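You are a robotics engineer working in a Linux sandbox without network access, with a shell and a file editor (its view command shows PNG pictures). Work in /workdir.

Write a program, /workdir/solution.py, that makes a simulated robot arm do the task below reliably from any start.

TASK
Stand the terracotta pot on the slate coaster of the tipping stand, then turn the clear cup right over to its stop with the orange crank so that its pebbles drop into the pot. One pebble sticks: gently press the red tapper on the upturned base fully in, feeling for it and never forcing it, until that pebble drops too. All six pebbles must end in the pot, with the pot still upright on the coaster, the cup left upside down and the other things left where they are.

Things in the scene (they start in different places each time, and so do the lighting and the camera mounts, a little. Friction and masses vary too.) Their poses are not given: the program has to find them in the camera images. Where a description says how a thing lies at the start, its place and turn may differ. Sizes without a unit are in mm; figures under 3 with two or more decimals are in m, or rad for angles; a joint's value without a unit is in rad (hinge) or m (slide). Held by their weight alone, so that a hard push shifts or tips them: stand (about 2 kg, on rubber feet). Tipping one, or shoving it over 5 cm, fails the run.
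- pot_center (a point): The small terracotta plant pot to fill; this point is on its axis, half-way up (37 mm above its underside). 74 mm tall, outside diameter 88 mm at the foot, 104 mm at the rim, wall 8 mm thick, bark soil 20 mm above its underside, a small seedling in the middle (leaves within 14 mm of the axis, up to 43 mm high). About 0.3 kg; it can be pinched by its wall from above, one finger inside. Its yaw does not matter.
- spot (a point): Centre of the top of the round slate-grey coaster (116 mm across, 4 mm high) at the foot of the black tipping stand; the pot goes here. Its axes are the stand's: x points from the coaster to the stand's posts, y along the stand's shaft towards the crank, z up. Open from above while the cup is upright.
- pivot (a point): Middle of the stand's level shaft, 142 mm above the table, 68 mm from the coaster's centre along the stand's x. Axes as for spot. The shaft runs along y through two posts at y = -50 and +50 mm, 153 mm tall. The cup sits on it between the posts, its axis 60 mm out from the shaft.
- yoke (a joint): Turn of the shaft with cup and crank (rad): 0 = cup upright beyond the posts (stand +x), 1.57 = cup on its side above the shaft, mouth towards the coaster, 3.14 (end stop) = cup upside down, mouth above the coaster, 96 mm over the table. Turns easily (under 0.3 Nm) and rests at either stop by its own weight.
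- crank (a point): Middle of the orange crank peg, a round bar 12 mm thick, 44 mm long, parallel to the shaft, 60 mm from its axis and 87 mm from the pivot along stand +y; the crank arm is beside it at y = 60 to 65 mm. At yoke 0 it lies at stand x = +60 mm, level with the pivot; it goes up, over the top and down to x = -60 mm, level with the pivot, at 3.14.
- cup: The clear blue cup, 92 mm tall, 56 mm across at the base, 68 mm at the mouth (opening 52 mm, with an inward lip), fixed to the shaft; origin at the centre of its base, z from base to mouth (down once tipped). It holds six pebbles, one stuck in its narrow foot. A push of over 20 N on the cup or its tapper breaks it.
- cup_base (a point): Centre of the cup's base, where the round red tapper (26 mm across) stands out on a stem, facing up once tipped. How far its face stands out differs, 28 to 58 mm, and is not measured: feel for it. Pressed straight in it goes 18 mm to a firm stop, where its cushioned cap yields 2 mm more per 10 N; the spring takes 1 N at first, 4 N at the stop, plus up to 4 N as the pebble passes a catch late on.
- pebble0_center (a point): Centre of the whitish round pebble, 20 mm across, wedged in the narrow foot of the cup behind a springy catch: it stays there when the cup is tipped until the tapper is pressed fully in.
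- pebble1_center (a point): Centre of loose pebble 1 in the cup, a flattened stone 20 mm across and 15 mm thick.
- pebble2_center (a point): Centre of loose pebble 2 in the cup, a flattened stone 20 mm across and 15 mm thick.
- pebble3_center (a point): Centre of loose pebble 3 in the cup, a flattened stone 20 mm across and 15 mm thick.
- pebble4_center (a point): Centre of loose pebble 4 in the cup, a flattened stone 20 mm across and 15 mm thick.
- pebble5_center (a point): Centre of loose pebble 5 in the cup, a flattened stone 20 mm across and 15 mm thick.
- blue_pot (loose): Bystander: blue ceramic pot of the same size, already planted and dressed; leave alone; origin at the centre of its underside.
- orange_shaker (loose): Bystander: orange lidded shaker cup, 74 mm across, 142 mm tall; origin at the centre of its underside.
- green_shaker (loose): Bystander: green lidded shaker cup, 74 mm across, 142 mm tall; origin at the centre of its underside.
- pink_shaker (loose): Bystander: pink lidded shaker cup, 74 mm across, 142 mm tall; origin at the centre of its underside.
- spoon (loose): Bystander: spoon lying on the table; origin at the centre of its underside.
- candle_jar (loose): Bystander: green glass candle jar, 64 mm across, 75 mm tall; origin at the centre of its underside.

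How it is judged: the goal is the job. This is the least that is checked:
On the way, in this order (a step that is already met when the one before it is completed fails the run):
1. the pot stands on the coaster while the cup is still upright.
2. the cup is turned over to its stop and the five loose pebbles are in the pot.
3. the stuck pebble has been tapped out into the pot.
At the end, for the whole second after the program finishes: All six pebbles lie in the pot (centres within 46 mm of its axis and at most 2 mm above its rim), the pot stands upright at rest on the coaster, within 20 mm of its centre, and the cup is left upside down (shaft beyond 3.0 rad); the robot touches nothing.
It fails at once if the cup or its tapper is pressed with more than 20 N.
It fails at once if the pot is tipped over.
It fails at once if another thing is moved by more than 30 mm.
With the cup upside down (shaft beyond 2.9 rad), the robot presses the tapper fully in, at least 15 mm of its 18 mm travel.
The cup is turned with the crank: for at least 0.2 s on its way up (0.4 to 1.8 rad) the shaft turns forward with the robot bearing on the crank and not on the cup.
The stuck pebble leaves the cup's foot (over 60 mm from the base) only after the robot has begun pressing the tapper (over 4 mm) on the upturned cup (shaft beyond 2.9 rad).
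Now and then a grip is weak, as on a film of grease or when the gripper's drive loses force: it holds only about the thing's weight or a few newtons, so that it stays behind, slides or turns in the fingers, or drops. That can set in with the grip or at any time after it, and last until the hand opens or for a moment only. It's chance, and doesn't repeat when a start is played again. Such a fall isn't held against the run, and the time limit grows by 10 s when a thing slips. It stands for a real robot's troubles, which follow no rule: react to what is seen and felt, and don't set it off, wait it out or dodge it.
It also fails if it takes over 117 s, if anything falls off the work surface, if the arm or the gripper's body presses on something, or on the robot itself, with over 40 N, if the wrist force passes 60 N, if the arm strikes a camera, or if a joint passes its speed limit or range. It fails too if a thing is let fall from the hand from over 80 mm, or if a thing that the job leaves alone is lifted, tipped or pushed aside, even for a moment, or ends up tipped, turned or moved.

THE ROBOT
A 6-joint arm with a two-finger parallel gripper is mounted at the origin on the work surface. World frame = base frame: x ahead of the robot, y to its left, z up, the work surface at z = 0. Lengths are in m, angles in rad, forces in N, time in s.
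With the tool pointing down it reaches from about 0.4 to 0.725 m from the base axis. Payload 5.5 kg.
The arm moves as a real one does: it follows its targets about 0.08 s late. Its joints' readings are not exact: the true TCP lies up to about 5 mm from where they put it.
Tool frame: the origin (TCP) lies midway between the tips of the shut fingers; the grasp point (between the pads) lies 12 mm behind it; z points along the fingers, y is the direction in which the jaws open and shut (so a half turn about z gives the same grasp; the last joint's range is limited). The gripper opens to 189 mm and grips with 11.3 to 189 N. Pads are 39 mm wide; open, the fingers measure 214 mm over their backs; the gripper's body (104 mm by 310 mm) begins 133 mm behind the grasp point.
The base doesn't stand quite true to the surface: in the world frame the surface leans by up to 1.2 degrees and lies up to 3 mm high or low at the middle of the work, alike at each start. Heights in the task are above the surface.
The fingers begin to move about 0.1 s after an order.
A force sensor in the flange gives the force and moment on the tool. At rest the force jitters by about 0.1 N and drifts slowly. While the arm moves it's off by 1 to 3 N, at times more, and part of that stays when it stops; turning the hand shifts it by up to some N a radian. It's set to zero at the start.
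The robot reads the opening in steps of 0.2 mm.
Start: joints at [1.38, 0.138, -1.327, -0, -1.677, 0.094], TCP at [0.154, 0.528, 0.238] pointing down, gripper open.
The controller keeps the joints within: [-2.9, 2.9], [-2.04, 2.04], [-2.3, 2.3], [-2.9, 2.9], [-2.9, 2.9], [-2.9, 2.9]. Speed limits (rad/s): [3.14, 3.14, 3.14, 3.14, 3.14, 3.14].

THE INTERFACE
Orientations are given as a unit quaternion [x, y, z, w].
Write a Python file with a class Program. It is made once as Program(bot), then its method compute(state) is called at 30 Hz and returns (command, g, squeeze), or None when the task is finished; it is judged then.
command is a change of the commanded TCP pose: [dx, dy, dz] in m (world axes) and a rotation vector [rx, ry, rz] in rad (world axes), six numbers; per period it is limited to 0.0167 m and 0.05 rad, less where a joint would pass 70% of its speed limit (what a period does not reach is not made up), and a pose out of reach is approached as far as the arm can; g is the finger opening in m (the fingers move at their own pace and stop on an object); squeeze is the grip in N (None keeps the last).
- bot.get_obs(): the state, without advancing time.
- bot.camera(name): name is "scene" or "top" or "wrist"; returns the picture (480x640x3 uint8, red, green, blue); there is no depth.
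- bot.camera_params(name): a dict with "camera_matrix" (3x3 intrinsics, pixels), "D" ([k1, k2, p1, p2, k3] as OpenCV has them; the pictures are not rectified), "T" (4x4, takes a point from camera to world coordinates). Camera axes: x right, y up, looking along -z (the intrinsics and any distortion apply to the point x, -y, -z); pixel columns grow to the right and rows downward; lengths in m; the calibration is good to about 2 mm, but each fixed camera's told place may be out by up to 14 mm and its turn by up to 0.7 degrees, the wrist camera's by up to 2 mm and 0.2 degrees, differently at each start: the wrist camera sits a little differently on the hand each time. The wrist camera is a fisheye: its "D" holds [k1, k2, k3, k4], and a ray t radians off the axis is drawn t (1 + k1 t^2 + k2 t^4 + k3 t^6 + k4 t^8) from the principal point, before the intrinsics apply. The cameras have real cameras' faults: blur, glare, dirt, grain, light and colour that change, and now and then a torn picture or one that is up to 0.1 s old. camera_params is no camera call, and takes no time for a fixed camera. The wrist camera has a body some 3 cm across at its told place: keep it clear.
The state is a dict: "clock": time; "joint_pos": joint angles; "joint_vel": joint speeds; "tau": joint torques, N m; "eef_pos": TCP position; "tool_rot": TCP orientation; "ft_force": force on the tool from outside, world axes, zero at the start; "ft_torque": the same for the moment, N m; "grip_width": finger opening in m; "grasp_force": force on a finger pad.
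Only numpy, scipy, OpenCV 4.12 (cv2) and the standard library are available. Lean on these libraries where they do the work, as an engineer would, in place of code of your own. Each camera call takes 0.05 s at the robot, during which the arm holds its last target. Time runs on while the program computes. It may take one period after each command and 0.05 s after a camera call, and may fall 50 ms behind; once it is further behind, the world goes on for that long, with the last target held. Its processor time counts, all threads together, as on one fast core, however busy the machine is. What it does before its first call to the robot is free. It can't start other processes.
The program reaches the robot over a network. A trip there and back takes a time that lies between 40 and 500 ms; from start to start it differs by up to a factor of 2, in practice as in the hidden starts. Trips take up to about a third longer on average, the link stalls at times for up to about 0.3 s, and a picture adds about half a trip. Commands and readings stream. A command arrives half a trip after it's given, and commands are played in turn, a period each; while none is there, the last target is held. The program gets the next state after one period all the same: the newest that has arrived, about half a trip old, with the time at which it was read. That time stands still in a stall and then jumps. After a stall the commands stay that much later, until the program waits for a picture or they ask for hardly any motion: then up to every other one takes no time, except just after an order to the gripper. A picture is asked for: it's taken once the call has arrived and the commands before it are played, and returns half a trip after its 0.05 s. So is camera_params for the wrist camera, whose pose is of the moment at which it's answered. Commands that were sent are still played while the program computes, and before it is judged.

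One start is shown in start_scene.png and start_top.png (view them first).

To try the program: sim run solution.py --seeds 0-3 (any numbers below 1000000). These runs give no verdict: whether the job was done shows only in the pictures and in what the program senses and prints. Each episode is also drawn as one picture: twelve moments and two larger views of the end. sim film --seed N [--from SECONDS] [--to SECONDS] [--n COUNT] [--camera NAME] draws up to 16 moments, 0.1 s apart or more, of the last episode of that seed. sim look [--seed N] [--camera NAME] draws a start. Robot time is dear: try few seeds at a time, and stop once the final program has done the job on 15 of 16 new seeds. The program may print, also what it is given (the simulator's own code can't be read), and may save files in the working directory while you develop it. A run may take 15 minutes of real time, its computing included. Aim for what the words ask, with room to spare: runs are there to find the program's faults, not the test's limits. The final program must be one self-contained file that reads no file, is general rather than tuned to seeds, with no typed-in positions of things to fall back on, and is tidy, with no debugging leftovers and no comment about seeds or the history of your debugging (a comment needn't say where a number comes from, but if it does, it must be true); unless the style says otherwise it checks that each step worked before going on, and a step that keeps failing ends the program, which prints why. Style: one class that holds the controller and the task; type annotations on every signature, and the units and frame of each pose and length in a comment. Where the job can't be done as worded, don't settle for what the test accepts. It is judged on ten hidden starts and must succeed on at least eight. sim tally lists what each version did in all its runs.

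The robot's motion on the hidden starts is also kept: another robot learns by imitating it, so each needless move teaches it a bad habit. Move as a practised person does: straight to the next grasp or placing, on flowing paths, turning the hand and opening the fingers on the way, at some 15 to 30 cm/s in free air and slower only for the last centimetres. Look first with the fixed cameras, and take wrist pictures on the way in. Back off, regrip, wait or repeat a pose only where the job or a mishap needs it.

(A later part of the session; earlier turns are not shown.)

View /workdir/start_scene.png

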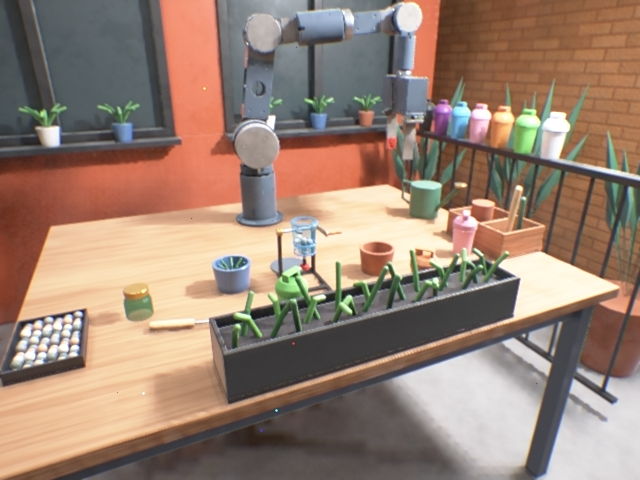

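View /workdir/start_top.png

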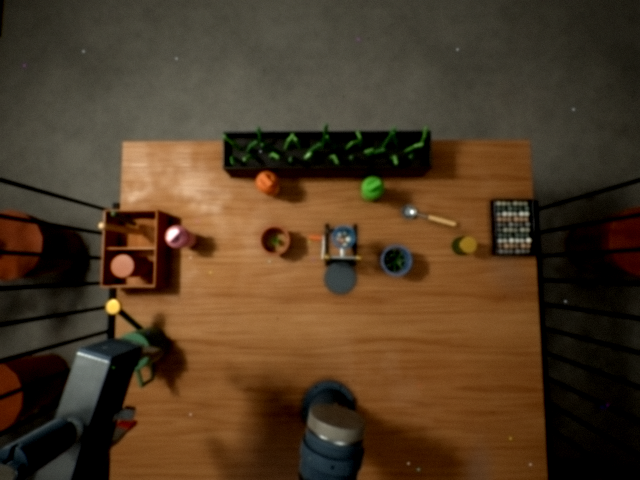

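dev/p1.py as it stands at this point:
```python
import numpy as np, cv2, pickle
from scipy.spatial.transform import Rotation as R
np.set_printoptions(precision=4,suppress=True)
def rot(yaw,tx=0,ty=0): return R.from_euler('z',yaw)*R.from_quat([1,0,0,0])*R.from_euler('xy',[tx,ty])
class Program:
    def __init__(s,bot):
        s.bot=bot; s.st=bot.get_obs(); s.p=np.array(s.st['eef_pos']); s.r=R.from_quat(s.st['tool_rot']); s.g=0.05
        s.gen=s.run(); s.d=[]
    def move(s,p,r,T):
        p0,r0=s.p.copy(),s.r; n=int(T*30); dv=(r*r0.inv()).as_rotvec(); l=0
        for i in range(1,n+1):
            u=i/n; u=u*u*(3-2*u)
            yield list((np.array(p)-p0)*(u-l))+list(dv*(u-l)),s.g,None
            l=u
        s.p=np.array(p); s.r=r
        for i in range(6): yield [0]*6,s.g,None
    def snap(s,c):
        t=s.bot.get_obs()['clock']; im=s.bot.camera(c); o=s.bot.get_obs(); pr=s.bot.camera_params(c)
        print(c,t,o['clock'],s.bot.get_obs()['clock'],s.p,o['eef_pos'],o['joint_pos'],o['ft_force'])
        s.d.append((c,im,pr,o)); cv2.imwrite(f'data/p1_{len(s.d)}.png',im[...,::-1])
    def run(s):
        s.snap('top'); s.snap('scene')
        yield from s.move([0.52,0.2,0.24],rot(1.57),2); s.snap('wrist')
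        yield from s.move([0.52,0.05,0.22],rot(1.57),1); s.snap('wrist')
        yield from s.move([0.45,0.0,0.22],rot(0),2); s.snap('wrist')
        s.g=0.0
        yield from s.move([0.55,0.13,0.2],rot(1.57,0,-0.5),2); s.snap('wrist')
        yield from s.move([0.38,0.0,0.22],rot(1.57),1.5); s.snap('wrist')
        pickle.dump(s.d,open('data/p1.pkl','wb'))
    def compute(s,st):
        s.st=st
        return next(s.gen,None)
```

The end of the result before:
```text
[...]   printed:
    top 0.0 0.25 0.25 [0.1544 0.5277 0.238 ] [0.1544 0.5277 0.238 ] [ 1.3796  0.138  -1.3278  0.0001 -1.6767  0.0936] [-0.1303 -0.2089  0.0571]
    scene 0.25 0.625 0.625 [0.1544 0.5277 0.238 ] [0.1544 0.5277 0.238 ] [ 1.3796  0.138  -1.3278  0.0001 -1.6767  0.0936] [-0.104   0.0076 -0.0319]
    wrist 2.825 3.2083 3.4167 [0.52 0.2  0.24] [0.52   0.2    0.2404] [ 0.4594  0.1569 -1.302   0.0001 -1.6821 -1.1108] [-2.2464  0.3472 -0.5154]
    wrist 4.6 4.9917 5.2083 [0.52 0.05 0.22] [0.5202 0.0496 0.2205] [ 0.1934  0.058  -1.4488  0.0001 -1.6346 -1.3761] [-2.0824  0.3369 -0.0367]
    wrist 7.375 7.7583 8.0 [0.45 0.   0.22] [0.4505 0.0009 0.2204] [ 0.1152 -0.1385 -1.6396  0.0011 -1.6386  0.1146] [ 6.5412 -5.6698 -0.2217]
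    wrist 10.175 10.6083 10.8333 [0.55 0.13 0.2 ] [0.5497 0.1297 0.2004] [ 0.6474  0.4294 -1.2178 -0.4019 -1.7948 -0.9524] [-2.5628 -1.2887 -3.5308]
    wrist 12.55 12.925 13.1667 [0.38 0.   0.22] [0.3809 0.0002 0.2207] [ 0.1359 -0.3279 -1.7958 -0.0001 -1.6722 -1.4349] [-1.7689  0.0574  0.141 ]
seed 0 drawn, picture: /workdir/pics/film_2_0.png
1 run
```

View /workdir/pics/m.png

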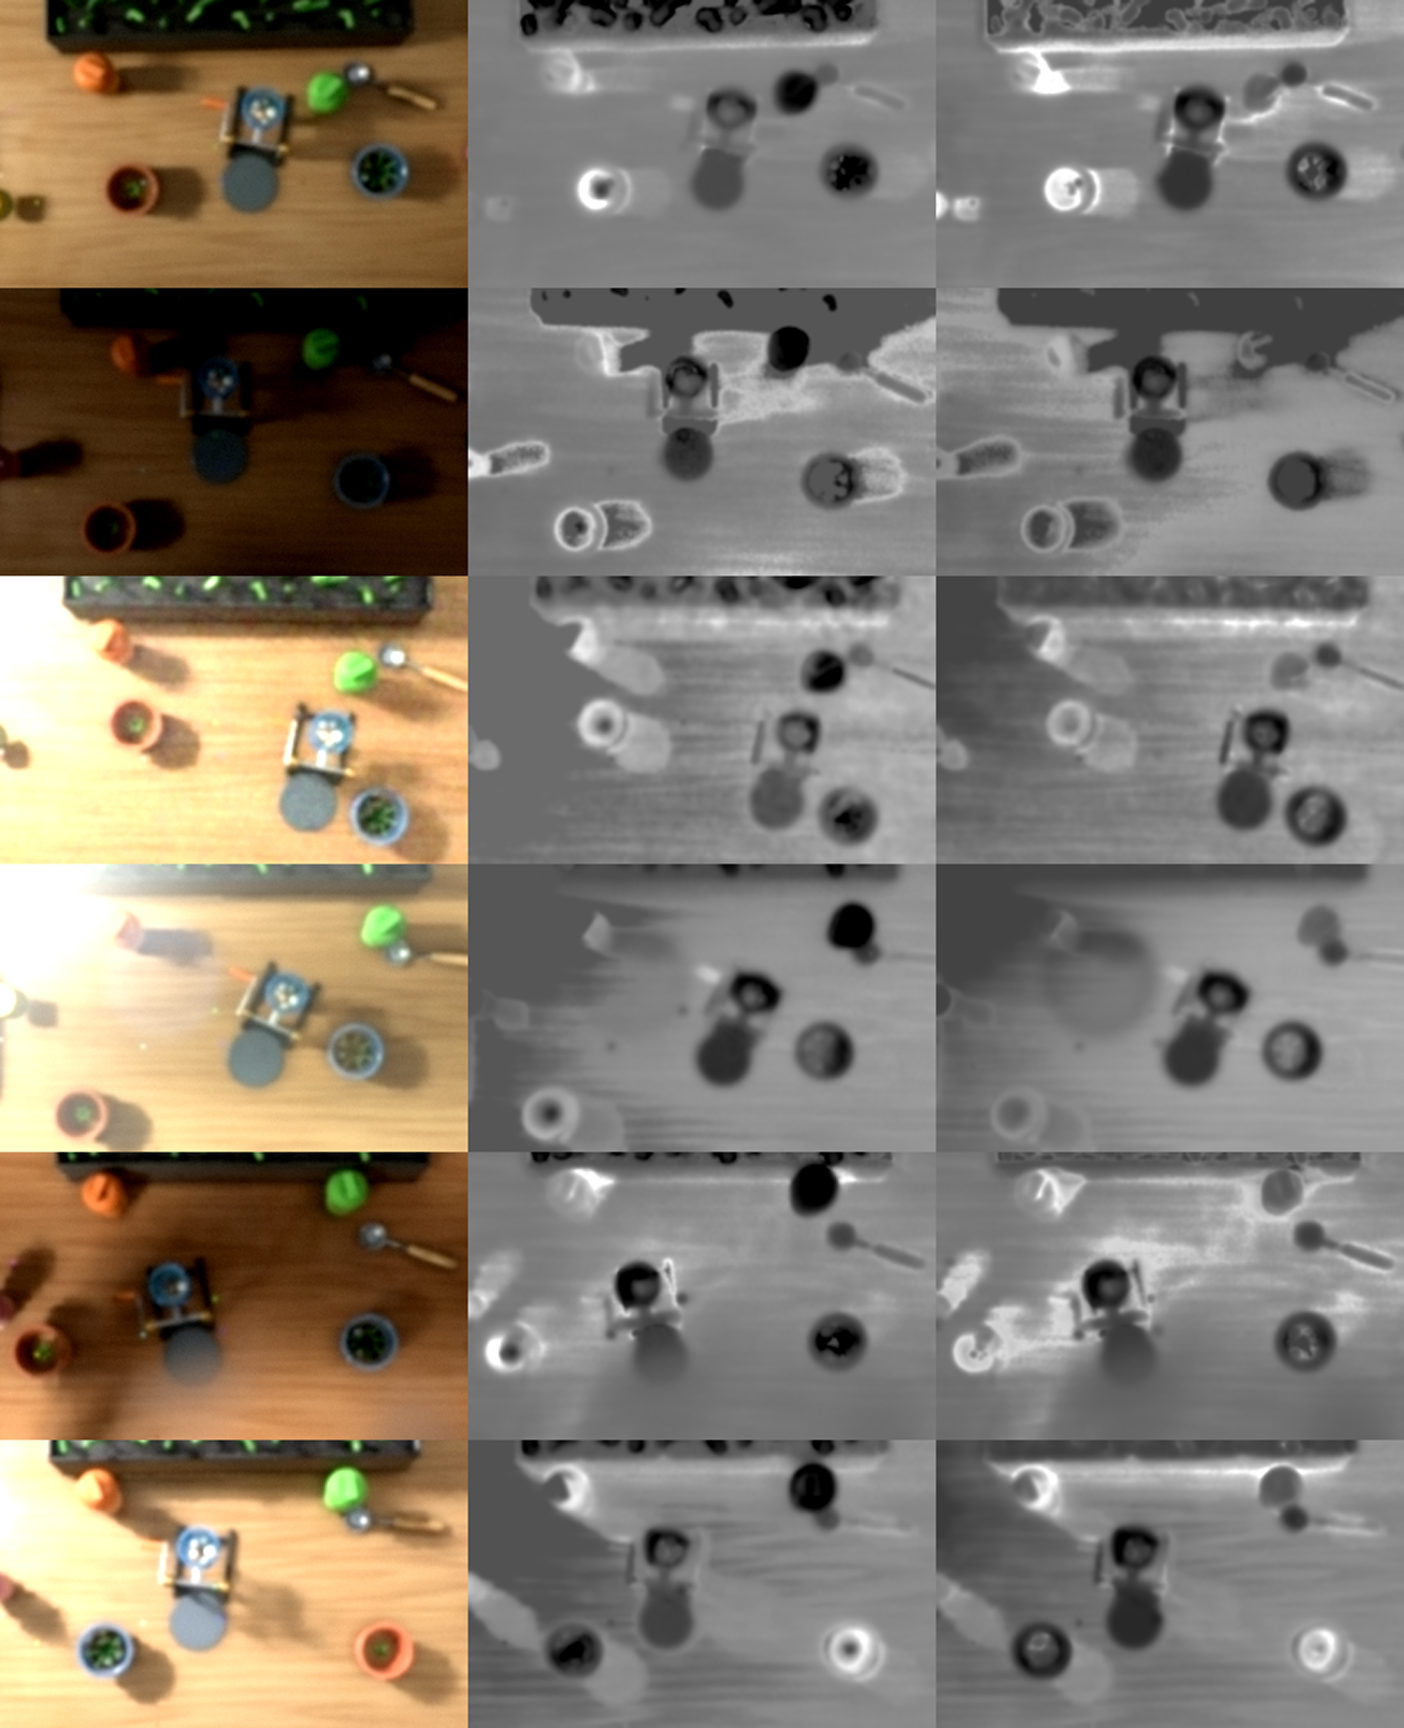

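```bash
cd /workdir; python3 -c "
import cv2,numpy as np
ims=[cv2.imread(f'data/p1_{i}.png')[:360] for i in (3,4,5,6,7,1)]
cv2.imwrite('pics/m.png',np.vstack([np.hstack(ims[i*2:i*2+2]) for i in range(3)]))
ims=[cv2.imread(f'data/p1_{i}.png') for i in (4,5,6,7)]
"
```

View /workdir/pics/m.png

View /workdir/pics/film_2_0.png

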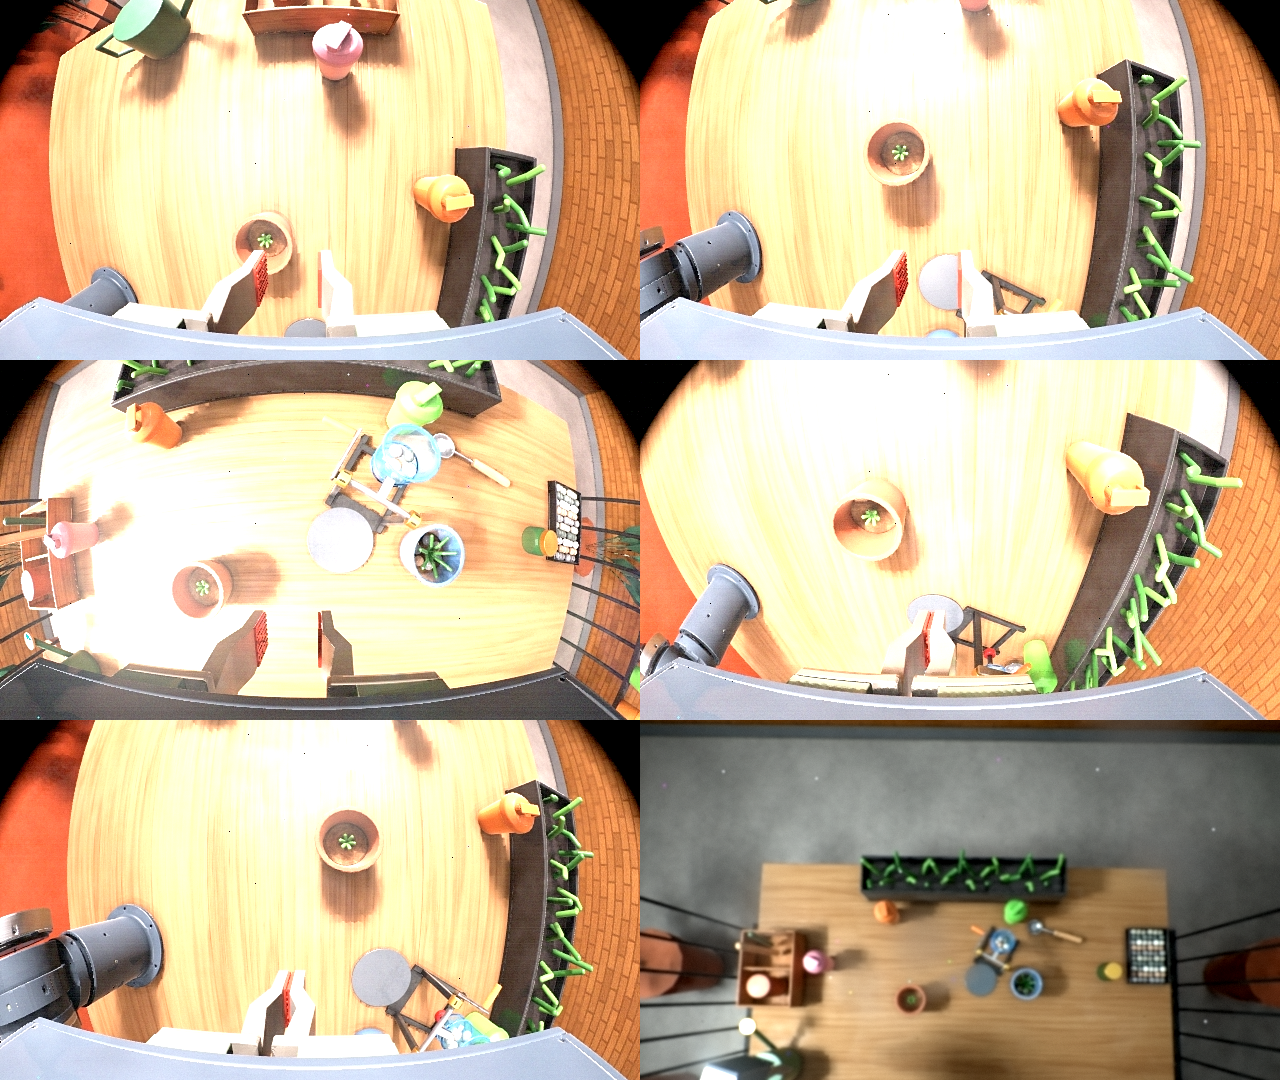

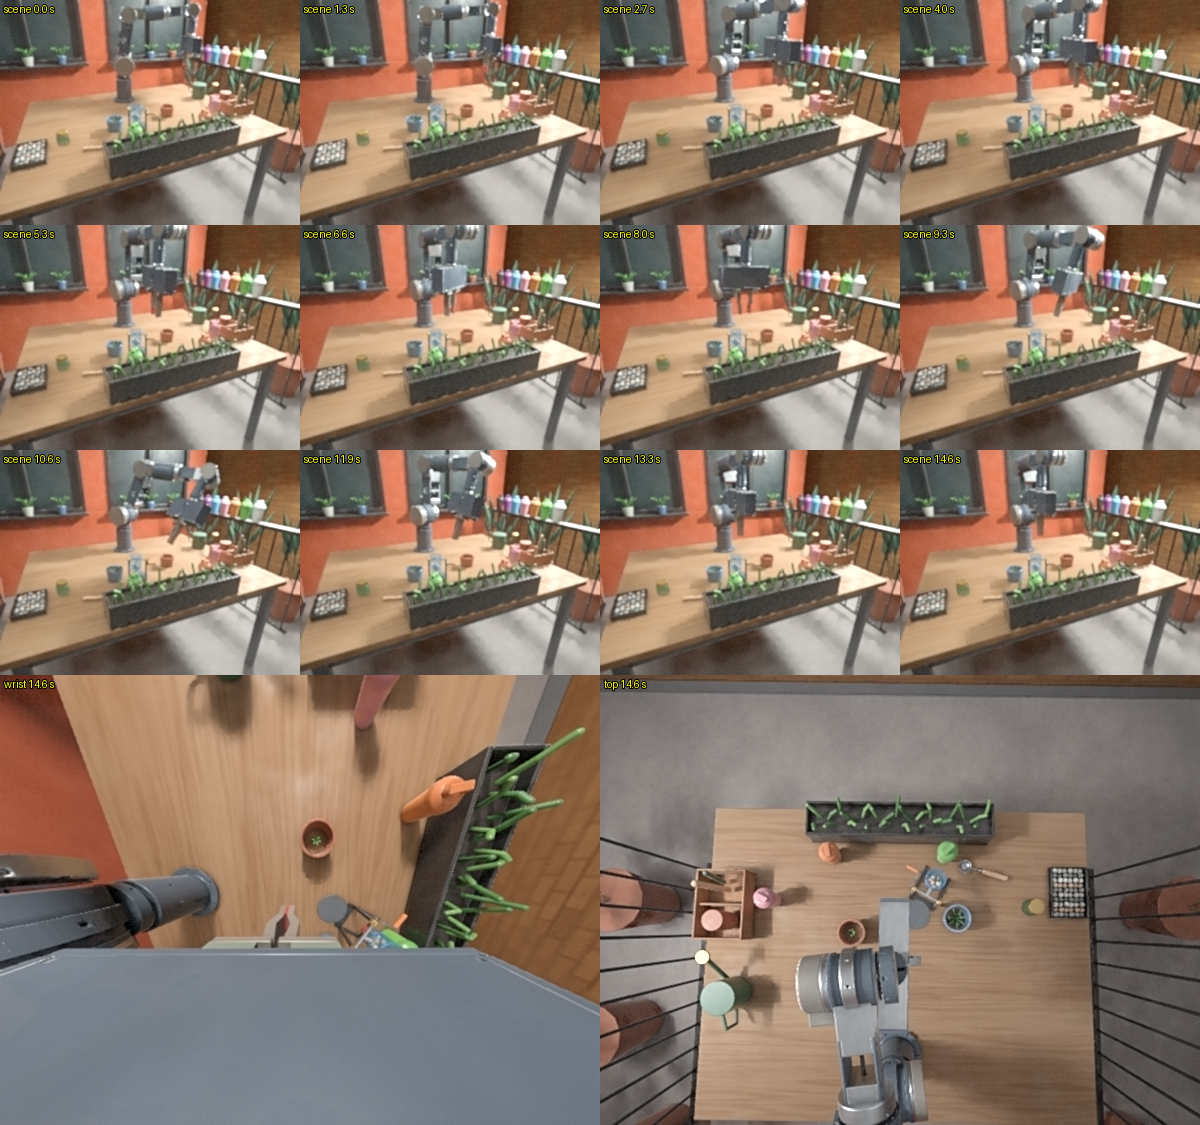

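```bash
cd /workdir; python3 -c "
import cv2,numpy as np
a=cv2.imread('data/p1_5.png')[40:230,280:470]; b=cv2.imread('data/p1_7.png')[180:370,335:525]
c=cv2.imread('data/p1_6.png')[180:370,240:430]; d=cv2.imread('data/p1_5.png')[135:325,150:340]
g=lambda x:cv2.resize((255*(x/255.)**2).astype(np.uint8),None,fx=4,fy=4,interpolation=cv2.INTER_CUBIC)
cv2.imwrite('pics/m.png',np.vstack([np.hstack([g(a),g(b)]),np.hstack([g(c),g(d)])]))"
for s in $(seq 1 12); do p=$(sim look --seed $s --camera wrist | cut -d' ' -f2); mv $p data/lookwrist_$s.png; done
python3 -c "
import cv2,numpy as np
ims=[cv2.imread(f'data/lookwrist_{s}.png')[40:340,240:640] for s in range(1,13)]
cv2.imwrite('pics/m2.png',np.vstack([np.hstack(ims[i*4:i*4+4]) for i in range(3)]))"
```

View /workdir/pics/m.png

View /workdir/pics/m2.png

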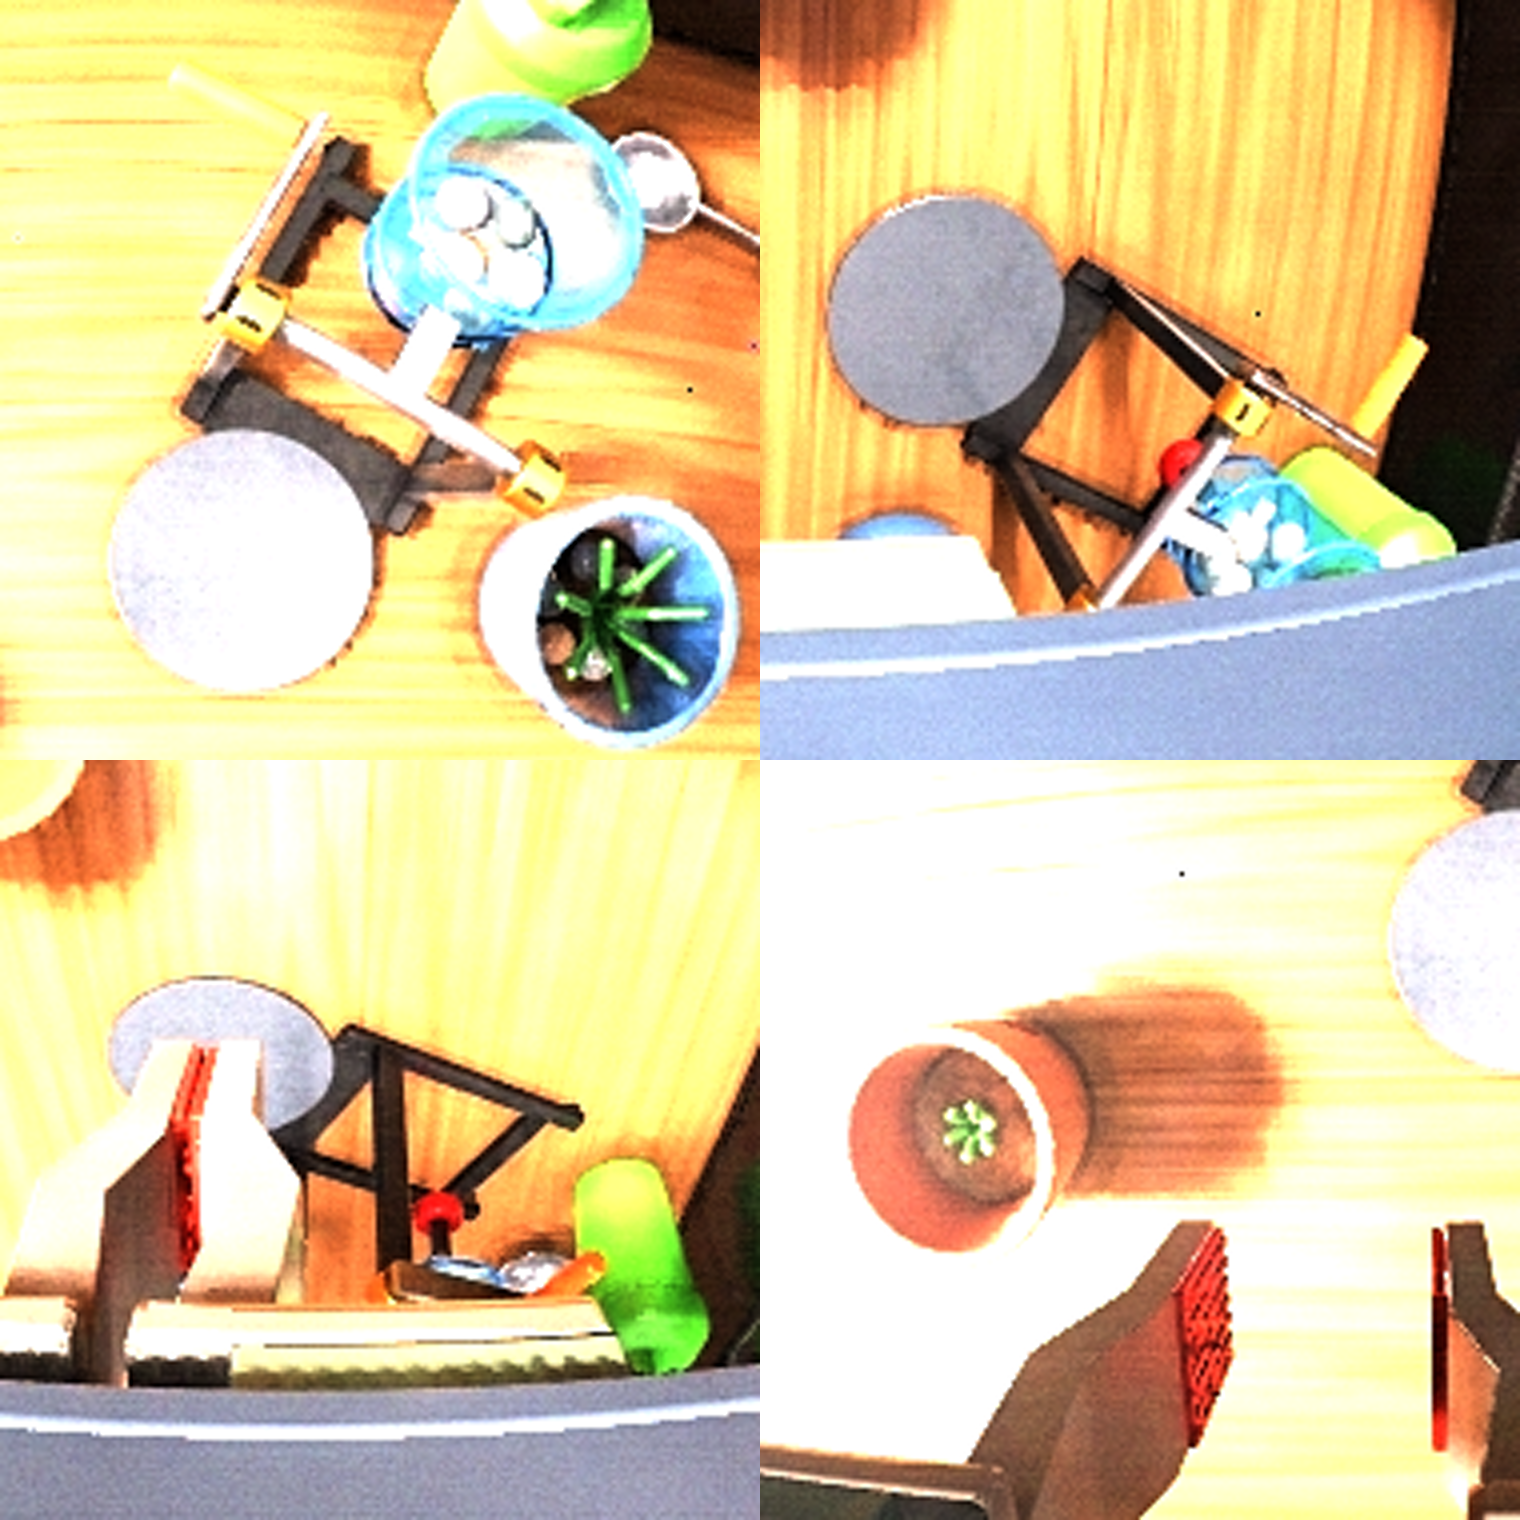

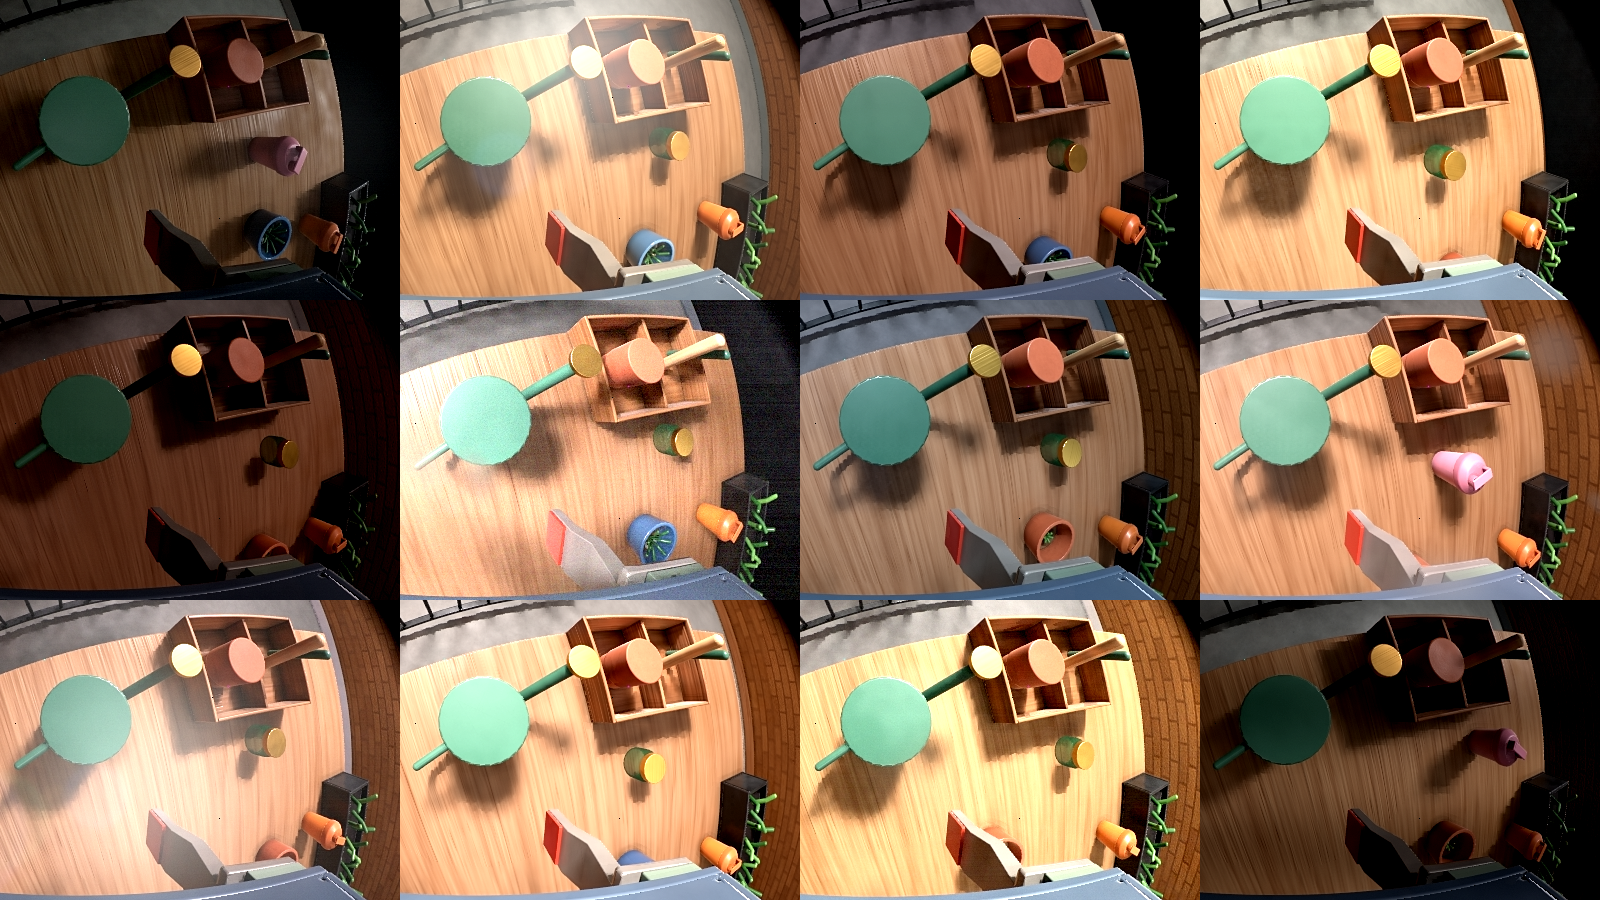

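```bash
cd /workdir; time (for s in $(seq 28 95); do p=$(sim look --seed $s --camera top | cut -d' ' -f2); mv $p data/looktop_$s.png; done)
cat > dev/coarse.py <<'E'
import cv2, numpy as np
from scipy import ndimage
CELL=0.004
GX=np.arange(0.24,0.90,CELL); GY=np.arange(-0.56,0.56,CELL)
def project(view,pts):
    T=view['T']; p=((pts-T[:3,3])@T[:3,:3])*[1,-1,-1]
    f=cv2.fisheye.projectPoints if len(view['D'])==4 else cv2.projectPoints
    return f(p.reshape(-1,1,3),np.zeros(3),np.zeros(3),view['camera_matrix'],view['D'])[0].reshape(pts.shape[:-1]+(2,))
def plan_view(view,img,z):
    gx,gy=np.meshgrid(GX[::5],GY[::5],indexing='ij')
    X,Y=np.meshgrid(GX,GY,indexing='ij')
    uv=project(view,np.dstack([X,Y,np.full_like(X,z)])).astype(np.float32)
    return cv2.remap(img,uv,None,cv2.INTER_LINEAR,borderMode=cv2.BORDER_REPLICATE)
def ring_mean(img,r0,r1,sector=None):
    n=int(r1/CELL)+1; i,j=np.mgrid[-n:n+1,-n:n+1]; r=np.hypot(i,j)*CELL
    k=(r>=r0)&(r<=r1)
    if sector is not None: k&=np.cos(np.arctan2(j,i)-sector)>0.87
    return cv2.filter2D(img,-1,(k/k.sum()).astype(np.float32))
SECT=np.arange(8)*np.pi/4
def redness(im):
    f=cv2.GaussianBlur(im.astype(np.float32),(0,0),0.7)
    L=np.log(f+4+0.05*np.median(f[::8,::8]))
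    return L[...,0]-L[...,1]
def contrast(img,inner,outer):
    d=np.sort([ring_mean(img,*inner,s)-ring_mean(img,*outer,s) for s in SECT],axis=0)
    return d[1:5].mean(0)
def coarse(view):
    a=redness(view['image'])
    rim=plan_view(view,a,0.07)
    pot=np.minimum(contrast(rim,(0.036,0.050),(0.058,0.068))*2,contrast(rim,(0.036,0.050),(0,0.016)))
    low=plan_view(view,-a,0.004); high=plan_view(view,-a,0.165)
    rough=np.sqrt(np.maximum(ring_mean(low*low,0,0.045)-ring_mean(low,0,0.045)**2,0))
    co=np.maximum(contrast(low,(0.036,0.054),(0.062,0.076))-rough,0)
    cup=np.maximum(contrast(high,(0.018,0.032),(0.040,0.052)),0)
    yaws=np.radians(np.arange(-60,61,3))
    sc=np.array([co*ndimage.shift(cup,(-0.128*np.cos(y)/CELL,-0.128*np.sin(y)/CELL),order=0) for y in yaws])
    k,i,j=np.unravel_index(sc.argmax(),sc.shape)
    m=sc.max(0); best=m.max(); m[max(i-10,0):i+10,max(j-10,0):j+10]=0
    pi,pj=np.unravel_index(pot.argmax(),pot.shape); pb=pot.max(); pot[max(pi-10,0):pi+10,max(pj-10,0):pj+10]=0
    return (GX[i],GY[j],yaws[k]),(GX[pi],GY[pj]),(best**.5,m.max()**.5,pb,pot.max())
if __name__=='__main__':
    import pickle,time
    v=dict(pickle.load(open('data/p1.pkl','rb'))[0][2]); out=[]
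    for s in range(96):
        im=cv2.imread(f'data/looktop_{s}.png'); v['image']=im[...,::-1]
        t=time.time(); st,pot,q=coarse(v); t=time.time()-t
        d=np.array(pot)-st[:2]; c,sn=np.cos(st[2]),np.sin(st[2])
        print(s,np.round(st,3),np.round(pot,3),np.round([c*d[0]+sn*d[1],-sn*d[0]+c*d[1]],3),np.round(q,2),round(t,2),'!!' if q[1]>.6*q[0] or q[3]>.6*q[2] else '')
        u=project(v,np.array([[*st[:2],0],[st[0]+.128*c,st[1]+.128*sn,.165],[*pot,.07]])).astype(int)
        im=(255*(im/255.)**0.7).astype(np.uint8)
        cv2.line(im,u[0],u[1],(0,255,255)); cv2.circle(im,u[2],18,(0,255,0)); cv2.putText(im,str(s),(195,180),0,.5,(255,255,255))
        out.append(im[165:325,190:470])
    for k in (0,1): cv2.imwrite(f'pics/m{k}.png',np.vstack([np.hstack(out[k*48+i*6:k*48+i*6+6]) for i in range(8)]))
E
python3 dev/coarse.py
```

```text
0 [ 0.464 -0.064 -0.052] [0.588 0.152] [0.113 0.222] [0.37 0.3  0.45 0.38] 0.31 !!
1 [ 0.476 -0.056  0.   ] [ 0.384 -0.348] [-0.092 -0.292] [0.33 0.09 0.36 0.17] 0.22 
2 [ 0.464 -0.008 -0.209] [0.856 0.096] [0.362 0.183] [0.4  0.23 0.22 0.17] 0.22 !!
3 [0.6   0.02  0.157] [ 0.548 -0.348] [-0.109 -0.355] [0.24 0.14 0.25 0.1 ] 0.22 
4 [ 0.52  -0.024 -0.157] [0.508 0.196] [-0.046  0.215] [0.28 0.13 0.51 0.25] 0.22 
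5 [ 0.58  -0.008 -0.157] [0.56  0.236] [-0.058  0.238] [0.26 0.25 0.27 0.15] 0.23 !!
6 [ 0.548 -0.064 -0.209] [ 0.476 -0.28 ] [-0.026 -0.226] [0.45 0.33 0.31 0.25] 0.22 !!
7 [ 0.552  0.04  -0.052] [0.508 0.284] [-0.057  0.241] [0.31 0.24 0.37 0.31] 0.22 !!
8 [0.556 0.036 0.   ] [0.412 0.24 ] [-0.144  0.204] [0.59 0.32 1.06 0.92] 0.22 !!
9 [ 0.44  -0.14  -0.209] [0.584 0.196] [0.071 0.359] [0.21 0.06 0.27 0.15] 0.21 
10 [ 0.492 -0.068  0.209] [0.6   0.556] [0.235 0.588] [0.25 0.16 0.28 0.28] 0.22 !!
11 [ 0.496 -0.036 -0.419] [0.392 0.292] [-0.228  0.257] [0.16 0.11 0.21 0.04] 0.24 !!
12 [ 0.544  0.036 -0.157] [0.52  0.284] [-0.063  0.241] [0.26 0.2  0.3  0.3 ] 0.22 !!
13 [ 0.776 -0.244 -0.367] [ 0.852 -0.236] [0.068 0.035] [0.33 0.22 0.22 0.22] 0.23 !!
14 [0.464 0.044 0.314] [ 0.56  -0.228] [ 0.007 -0.288] [0.29 0.27 0.28 0.22] 0.27 !!
15 [0.492 0.064 0.052] [0.472 0.212] [-0.012  0.149] [0.26 0.16 0.35 0.16] 0.22 !!
16 [ 0.46  -0.036 -0.052] [0.496 0.156] [0.026 0.194] [0.27 0.26 0.26 0.17] 0.23 !!
17 [ 0.444 -0.072 -0.419] [ 0.424 -0.236] [ 0.048 -0.158] [0.27 0.24 0.27 0.12] 0.22 !!
18 [ 0.524  0.08  -0.105] [0.784 0.284] [0.237 0.23 ] [0.17 0.14 0.27 0.23] 0.22 !!
19 [0.544 0.136 0.   ] [0.768 0.22 ] [0.224 0.084] [0.38 0.17 0.55 0.53] 0.22 !!
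20 [ 0.484 -0.036  0.   ] [0.408 0.276] [-0.076  0.312] [0.33 0.19 0.44 0.28] 0.22 !!
21 [ 0.496  0.096 -0.209] [0.548 0.24 ] [0.021 0.152] [0.3  0.18 0.39 0.22] 0.22 
22 [0.484 0.092 0.209] [0.492 0.36 ] [0.064 0.26 ] [0.26 0.22 0.44 0.25] 0.22 !!
23 [0.52  0.096 0.   ] [0.464 0.316] [-0.056  0.22 ] [0.31 0.2  0.44 0.33] 0.23 !!
24 [ 0.432 -0.068 -0.105] [0.472 0.308] [0.    0.378] [0.48 0.08 0.67 0.45] 0.22 !!
25 [ 0.796 -0.184 -0.681] [0.536 0.328] [-0.524  0.234] [0.35 0.27 0.3  0.21] 0.22 !!
26 [0.54  0.024 0.105] [ 0.836 -0.248] [ 0.266 -0.301] [0.29 0.26 0.37 0.3 ] 0.22 !!
27 [ 0.472 -0.032  0.052] [0.484 0.332] [0.031 0.363] [0.26 0.19 0.27 0.16] 0.22 !!
28 [ 0.524  0.148 -0.209] [ 0.852 -0.216] [ 0.397 -0.288] [0.53 0.19 0.41 0.4 ] 0.22 !!
29 [ 0.492 -0.048 -0.157] [0.548 0.368] [-0.01  0.42] [0.3  0.29 0.52 0.21] 0.22 !!
30 [ 0.804 -0.204 -0.785] [ 0.544 -0.284] [-0.127 -0.24 ] [0.49 0.32 0.26 0.23] 0.23 !!
31 [ 0.764 -0.216  0.   ] [ 0.832 -0.244] [ 0.068 -0.028] [0.29 0.26 0.35 0.28] 0.24 !!
32 [ 0.584 -0.04  -0.052] [0.452 0.316] [-0.15   0.349] [0.59 0.25 0.72 0.34] 0.25 
33 [ 0.556  0.032 -0.262] [0.452 0.188] [-0.141  0.124] [0.33 0.27 0.49 0.19] 0.23 !!
34 [ 0.556  0.008 -0.052] [0.476 0.484] [-0.105  0.471] [0.29 0.26 0.41 0.4 ] 0.25 !!
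35 [ 0.772 -0.26   0.419] [0.532 0.236] [-0.018  0.551] [0.37 0.32 0.34 0.26] 0.24 !!
36 [ 0.48  -0.032 -0.419] [ 0.396 -0.328] [ 0.044 -0.305] [0.26 0.19 0.29 0.14] 0.25 !!
37 [ 0.576 -0.052  0.052] [0.572 0.172] [0.008 0.224] [0.23 0.17 0.27 0.16] 0.24 !!
38 [ 0.428 -0.016 -0.157] [0.768 0.22 ] [0.299 0.286] [0.3  0.22 0.34 0.32] 0.24 !!
39 [ 0.48   0.12  -0.052] [ 0.424 -0.348] [-0.031 -0.47 ] [0.13 0.08 0.32 0.05] 0.24 
40 [ 0.512  0.032 -0.052] [ 0.62  -0.308] [ 0.126 -0.334] [0.24 0.16 0.29 0.15] 0.25 !!
41 [ 0.544 -0.008  0.105] [ 0.612 -0.308] [ 0.036 -0.305] [0.24 0.11 0.27 0.12] 0.25 
42 [ 0.448 -0.08  -0.052] [0.564 0.26 ] [0.098 0.346] [0.41 0.19 0.54 0.44] 0.26 !!
43 [0.456 0.04  0.419] [0.784 0.164] [ 0.35 -0.02] [0.31 0.17 0.52 0.34] 0.24 !!
44 [ 0.48  -0.072  0.209] [ 0.516 -0.28 ] [-0.008 -0.211] [0.26 0.17 0.26 0.08] 0.26 !!
45 [0.588 0.    0.105] [0.38 0.22] [-0.184  0.241] [0.33 0.2  0.37 0.18] 0.26 !!
46 [ 0.508 -0.064 -0.105] [ 0.856 -0.216] [ 0.362 -0.115] [0.61 0.35 0.37 0.27] 0.26 !!
47 [ 0.492  0.016 -0.314] [ 0.508 -0.208] [ 0.084 -0.208] [0.7  0.23 0.61 0.49] 0.26 !!
48 [ 0.448 -0.056 -0.052] [ 0.564 -0.204] [ 0.124 -0.142] [0.25 0.24 0.27 0.13] 0.27 !!
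49 [ 0.504 -0.096 -0.052] [0.54  0.148] [0.023 0.246] [0.38 0.28 0.44 0.3 ] 0.23 !!
50 [0.484 0.012 0.262] [ 0.504 -0.252] [-0.049 -0.26 ] [0.65 0.18 1.1  0.52] 0.25 
51 [ 0.572 -0.08  -0.052] [ 0.824 -0.32 ] [ 0.264 -0.226] [0.45 0.44 0.49 0.27] 0.24 !!
52 [ 0.468  0.076 -0.052] [0.42 0.3 ] [-0.06   0.221] [0.3  0.21 0.48 0.48] 0.24 !!
53 [ 0.464 -0.008  0.209] [0.5   0.328] [0.105 0.321] [0.22 0.19 0.29 0.18] 0.24 !!
54 [ 0.568 -0.108 -0.157] [0.376 0.252] [-0.246  0.326] [0.19 0.12 0.14 0.14] 0.26 !!
55 [ 0.572 -0.008 -0.419] [0.56 0.18] [-0.087  0.167] [0.32 0.24 0.38 0.34] 0.26 !!
56 [0.488 0.424 1.047] [ 0.452 -0.22 ] [-0.576 -0.291] [0.1  0.08 0.15 0.14] 0.24 !!
57 [ 0.568 -0.044 -0.314] [0.412 0.34 ] [-0.267  0.317] [0.49 0.3  0.58 0.45] 0.23 !!
58 [ 0.8   -0.212  0.733] [0.512 0.2  ] [0.062 0.499] [0.26 0.23 0.36 0.07] 0.23 !!
59 [ 0.5   -0.056 -0.262] [ 0.848 -0.232] [ 0.382 -0.08 ] [0.29 0.23 0.29 0.19] 0.23 !!
60 [ 0.456 -0.1    0.105] [0.388 0.168] [-0.04   0.274] [0.78 0.27 0.97 0.43] 0.23 
61 [ 0.588 -0.052  0.052] [0.524 0.38 ] [-0.041  0.435] [0.96 0.28 0.87 0.51] 0.23 
62 [0.436 0.06  0.052] [0.344 0.308] [-0.079  0.252] [0.27 0.2  0.4  0.23] 0.23 !!
63 [ 0.604 -0.028 -0.157] [0.424 0.292] [-0.228  0.288] [0.35 0.23 0.36 0.28] 0.23 !!
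64 [ 0.772 -0.188 -0.785] [0.444 0.292] [-0.571  0.107] [0.24 0.23 0.34 0.2 ] 0.23 !!
65 [0.552 0.044 0.105] [0.524 0.556] [0.026 0.512] [0.73 0.31 0.54 0.51] 0.23 !!
66 [ 0.464 -0.068  0.   ] [0.524 0.264] [0.06  0.332] [0.69 0.27 0.92 0.78] 0.23 !!
67 [ 0.472 -0.104 -0.209] [0.5   0.312] [-0.059  0.413] [0.85 0.36 0.47 0.39] 0.24 !!
68 [0.576 0.068 0.262] [0.388 0.196] [-0.148  0.172] [0.62 0.26 1.19 0.53] 0.24 
69 [0.596 0.032 0.262] [ 0.4  -0.24] [-0.26  -0.212] [0.56 0.47 0.6  0.53] 0.27 !!
70 [0.572 0.048 0.209] [ 0.476 -0.176] [-0.14  -0.199] [0.33 0.15 0.35 0.21] 0.3 
71 [ 0.584 -0.092 -0.105] [0.524 0.18 ] [-0.088  0.264] [0.36 0.23 0.5  0.3 ] 0.23 !!
72 [ 0.568  0.012 -0.052] [ 0.492 -0.208] [-0.064 -0.224] [0.17 0.1  0.18 0.04] 0.23 
73 [ 0.568 -0.064  0.157] [ 0.848 -0.252] [ 0.247 -0.229] [0.36 0.34 0.36 0.3 ] 0.22 !!
74 [ 0.48  -0.016  0.209] [ 0.588 -0.196] [ 0.068 -0.199] [0.26 0.1  0.27 0.18] 0.22 !!
75 [ 0.432 -0.148 -0.209] [0.456 0.264] [-0.062  0.408] [0.66 0.36 0.56 0.35] 0.22 !!
76 [0.444 0.016 0.   ] [0.576 0.332] [0.132 0.316] [0.21 0.13 0.17 0.16] 0.23 !!
77 [0.452 0.032 0.052] [ 0.396 -0.376] [-0.077 -0.405] [0.25 0.19 0.29 0.19] 0.22 !!
78 [0.496 0.012 0.262] [0.528 0.2  ] [0.08  0.173] [0.2  0.14 0.22 0.2 ] 0.22 !!
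79 [ 0.52  -0.12  -0.367] [0.532 0.096] [-0.066  0.206] [0.37 0.16 0.43 0.24] 0.22 
80 [ 0.48  -0.08  -0.314] [ 0.54  -0.232] [ 0.104 -0.126] [0.3  0.22 0.38 0.2 ] 0.22 !!
81 [ 0.552 -0.112  0.052] [0.568 0.176] [0.031 0.287] [0.28 0.21 0.33 0.1 ] 0.22 !!
82 [ 0.5   -0.08   0.209] [0.788 0.26 ] [0.352 0.273] [0.24 0.14 0.27 0.27] 0.22 !!
83 [0.496 0.056 0.157] [0.428 0.244] [-0.038  0.196] [0.2  0.15 0.36 0.23] 0.22 !!
84 [0.468 0.064 0.419] [ 0.48 -0.2 ] [-0.096 -0.246] [0.39 0.24 0.6  0.47] 0.22 !!
85 [ 0.492 -0.032 -0.157] [ 0.56  -0.332] [ 0.114 -0.286] [0.29 0.21 0.36 0.14] 0.22 !!
86 [0.508 0.068 0.   ] [0.464 0.556] [-0.044  0.488] [0.26 0.18 0.32 0.31] 0.22 !!
87 [ 0.484  0.052 -0.314] [ 0.496 -0.332] [ 0.13  -0.361] [0.49 0.18 0.63 0.35] 0.22 
88 [0.464 0.008 0.052] [0.464 0.2  ] [0.01  0.192] [0.69 0.56 1.17 0.4 ] 0.22 !!
89 [0.464 0.108 0.   ] [ 0.504 -0.204] [ 0.04  -0.312] [0.26 0.23 0.2  0.15] 0.22 !!
90 [ 0.492 -0.024 -0.209] [ 0.616 -0.352] [ 0.189 -0.295] [0.35 0.19 0.2  0.17] 0.23 !!
91 [ 0.768 -0.192 -0.209] [ 0.836 -0.248] [ 0.078 -0.041] [0.28 0.25 0.37 0.33] 0.22 !!
92 [0.548 0.012 0.052] [ 0.476 -0.176] [-0.082 -0.184] [0.25 0.19 0.28 0.26] 0.23 !!
93 [ 0.46  -0.008 -0.052] [0.24  0.556] [-0.249  0.552] [0.41 0.2  0.69 0.57] 0.23 !!
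94 [ 0.764 -0.256  0.157] [ 0.46  -0.272] [-0.303  0.032] [0.27 0.24 0.5  0.22] 0.22 !!
95 [ 0.44   0.148 -0.052] [0.408 0.312] [-0.041  0.162] [0.29 0.18 0.29 0.24] 0.22 !!

real	5m36.918s
user	0m2.086s
sys	0m0.527s
```

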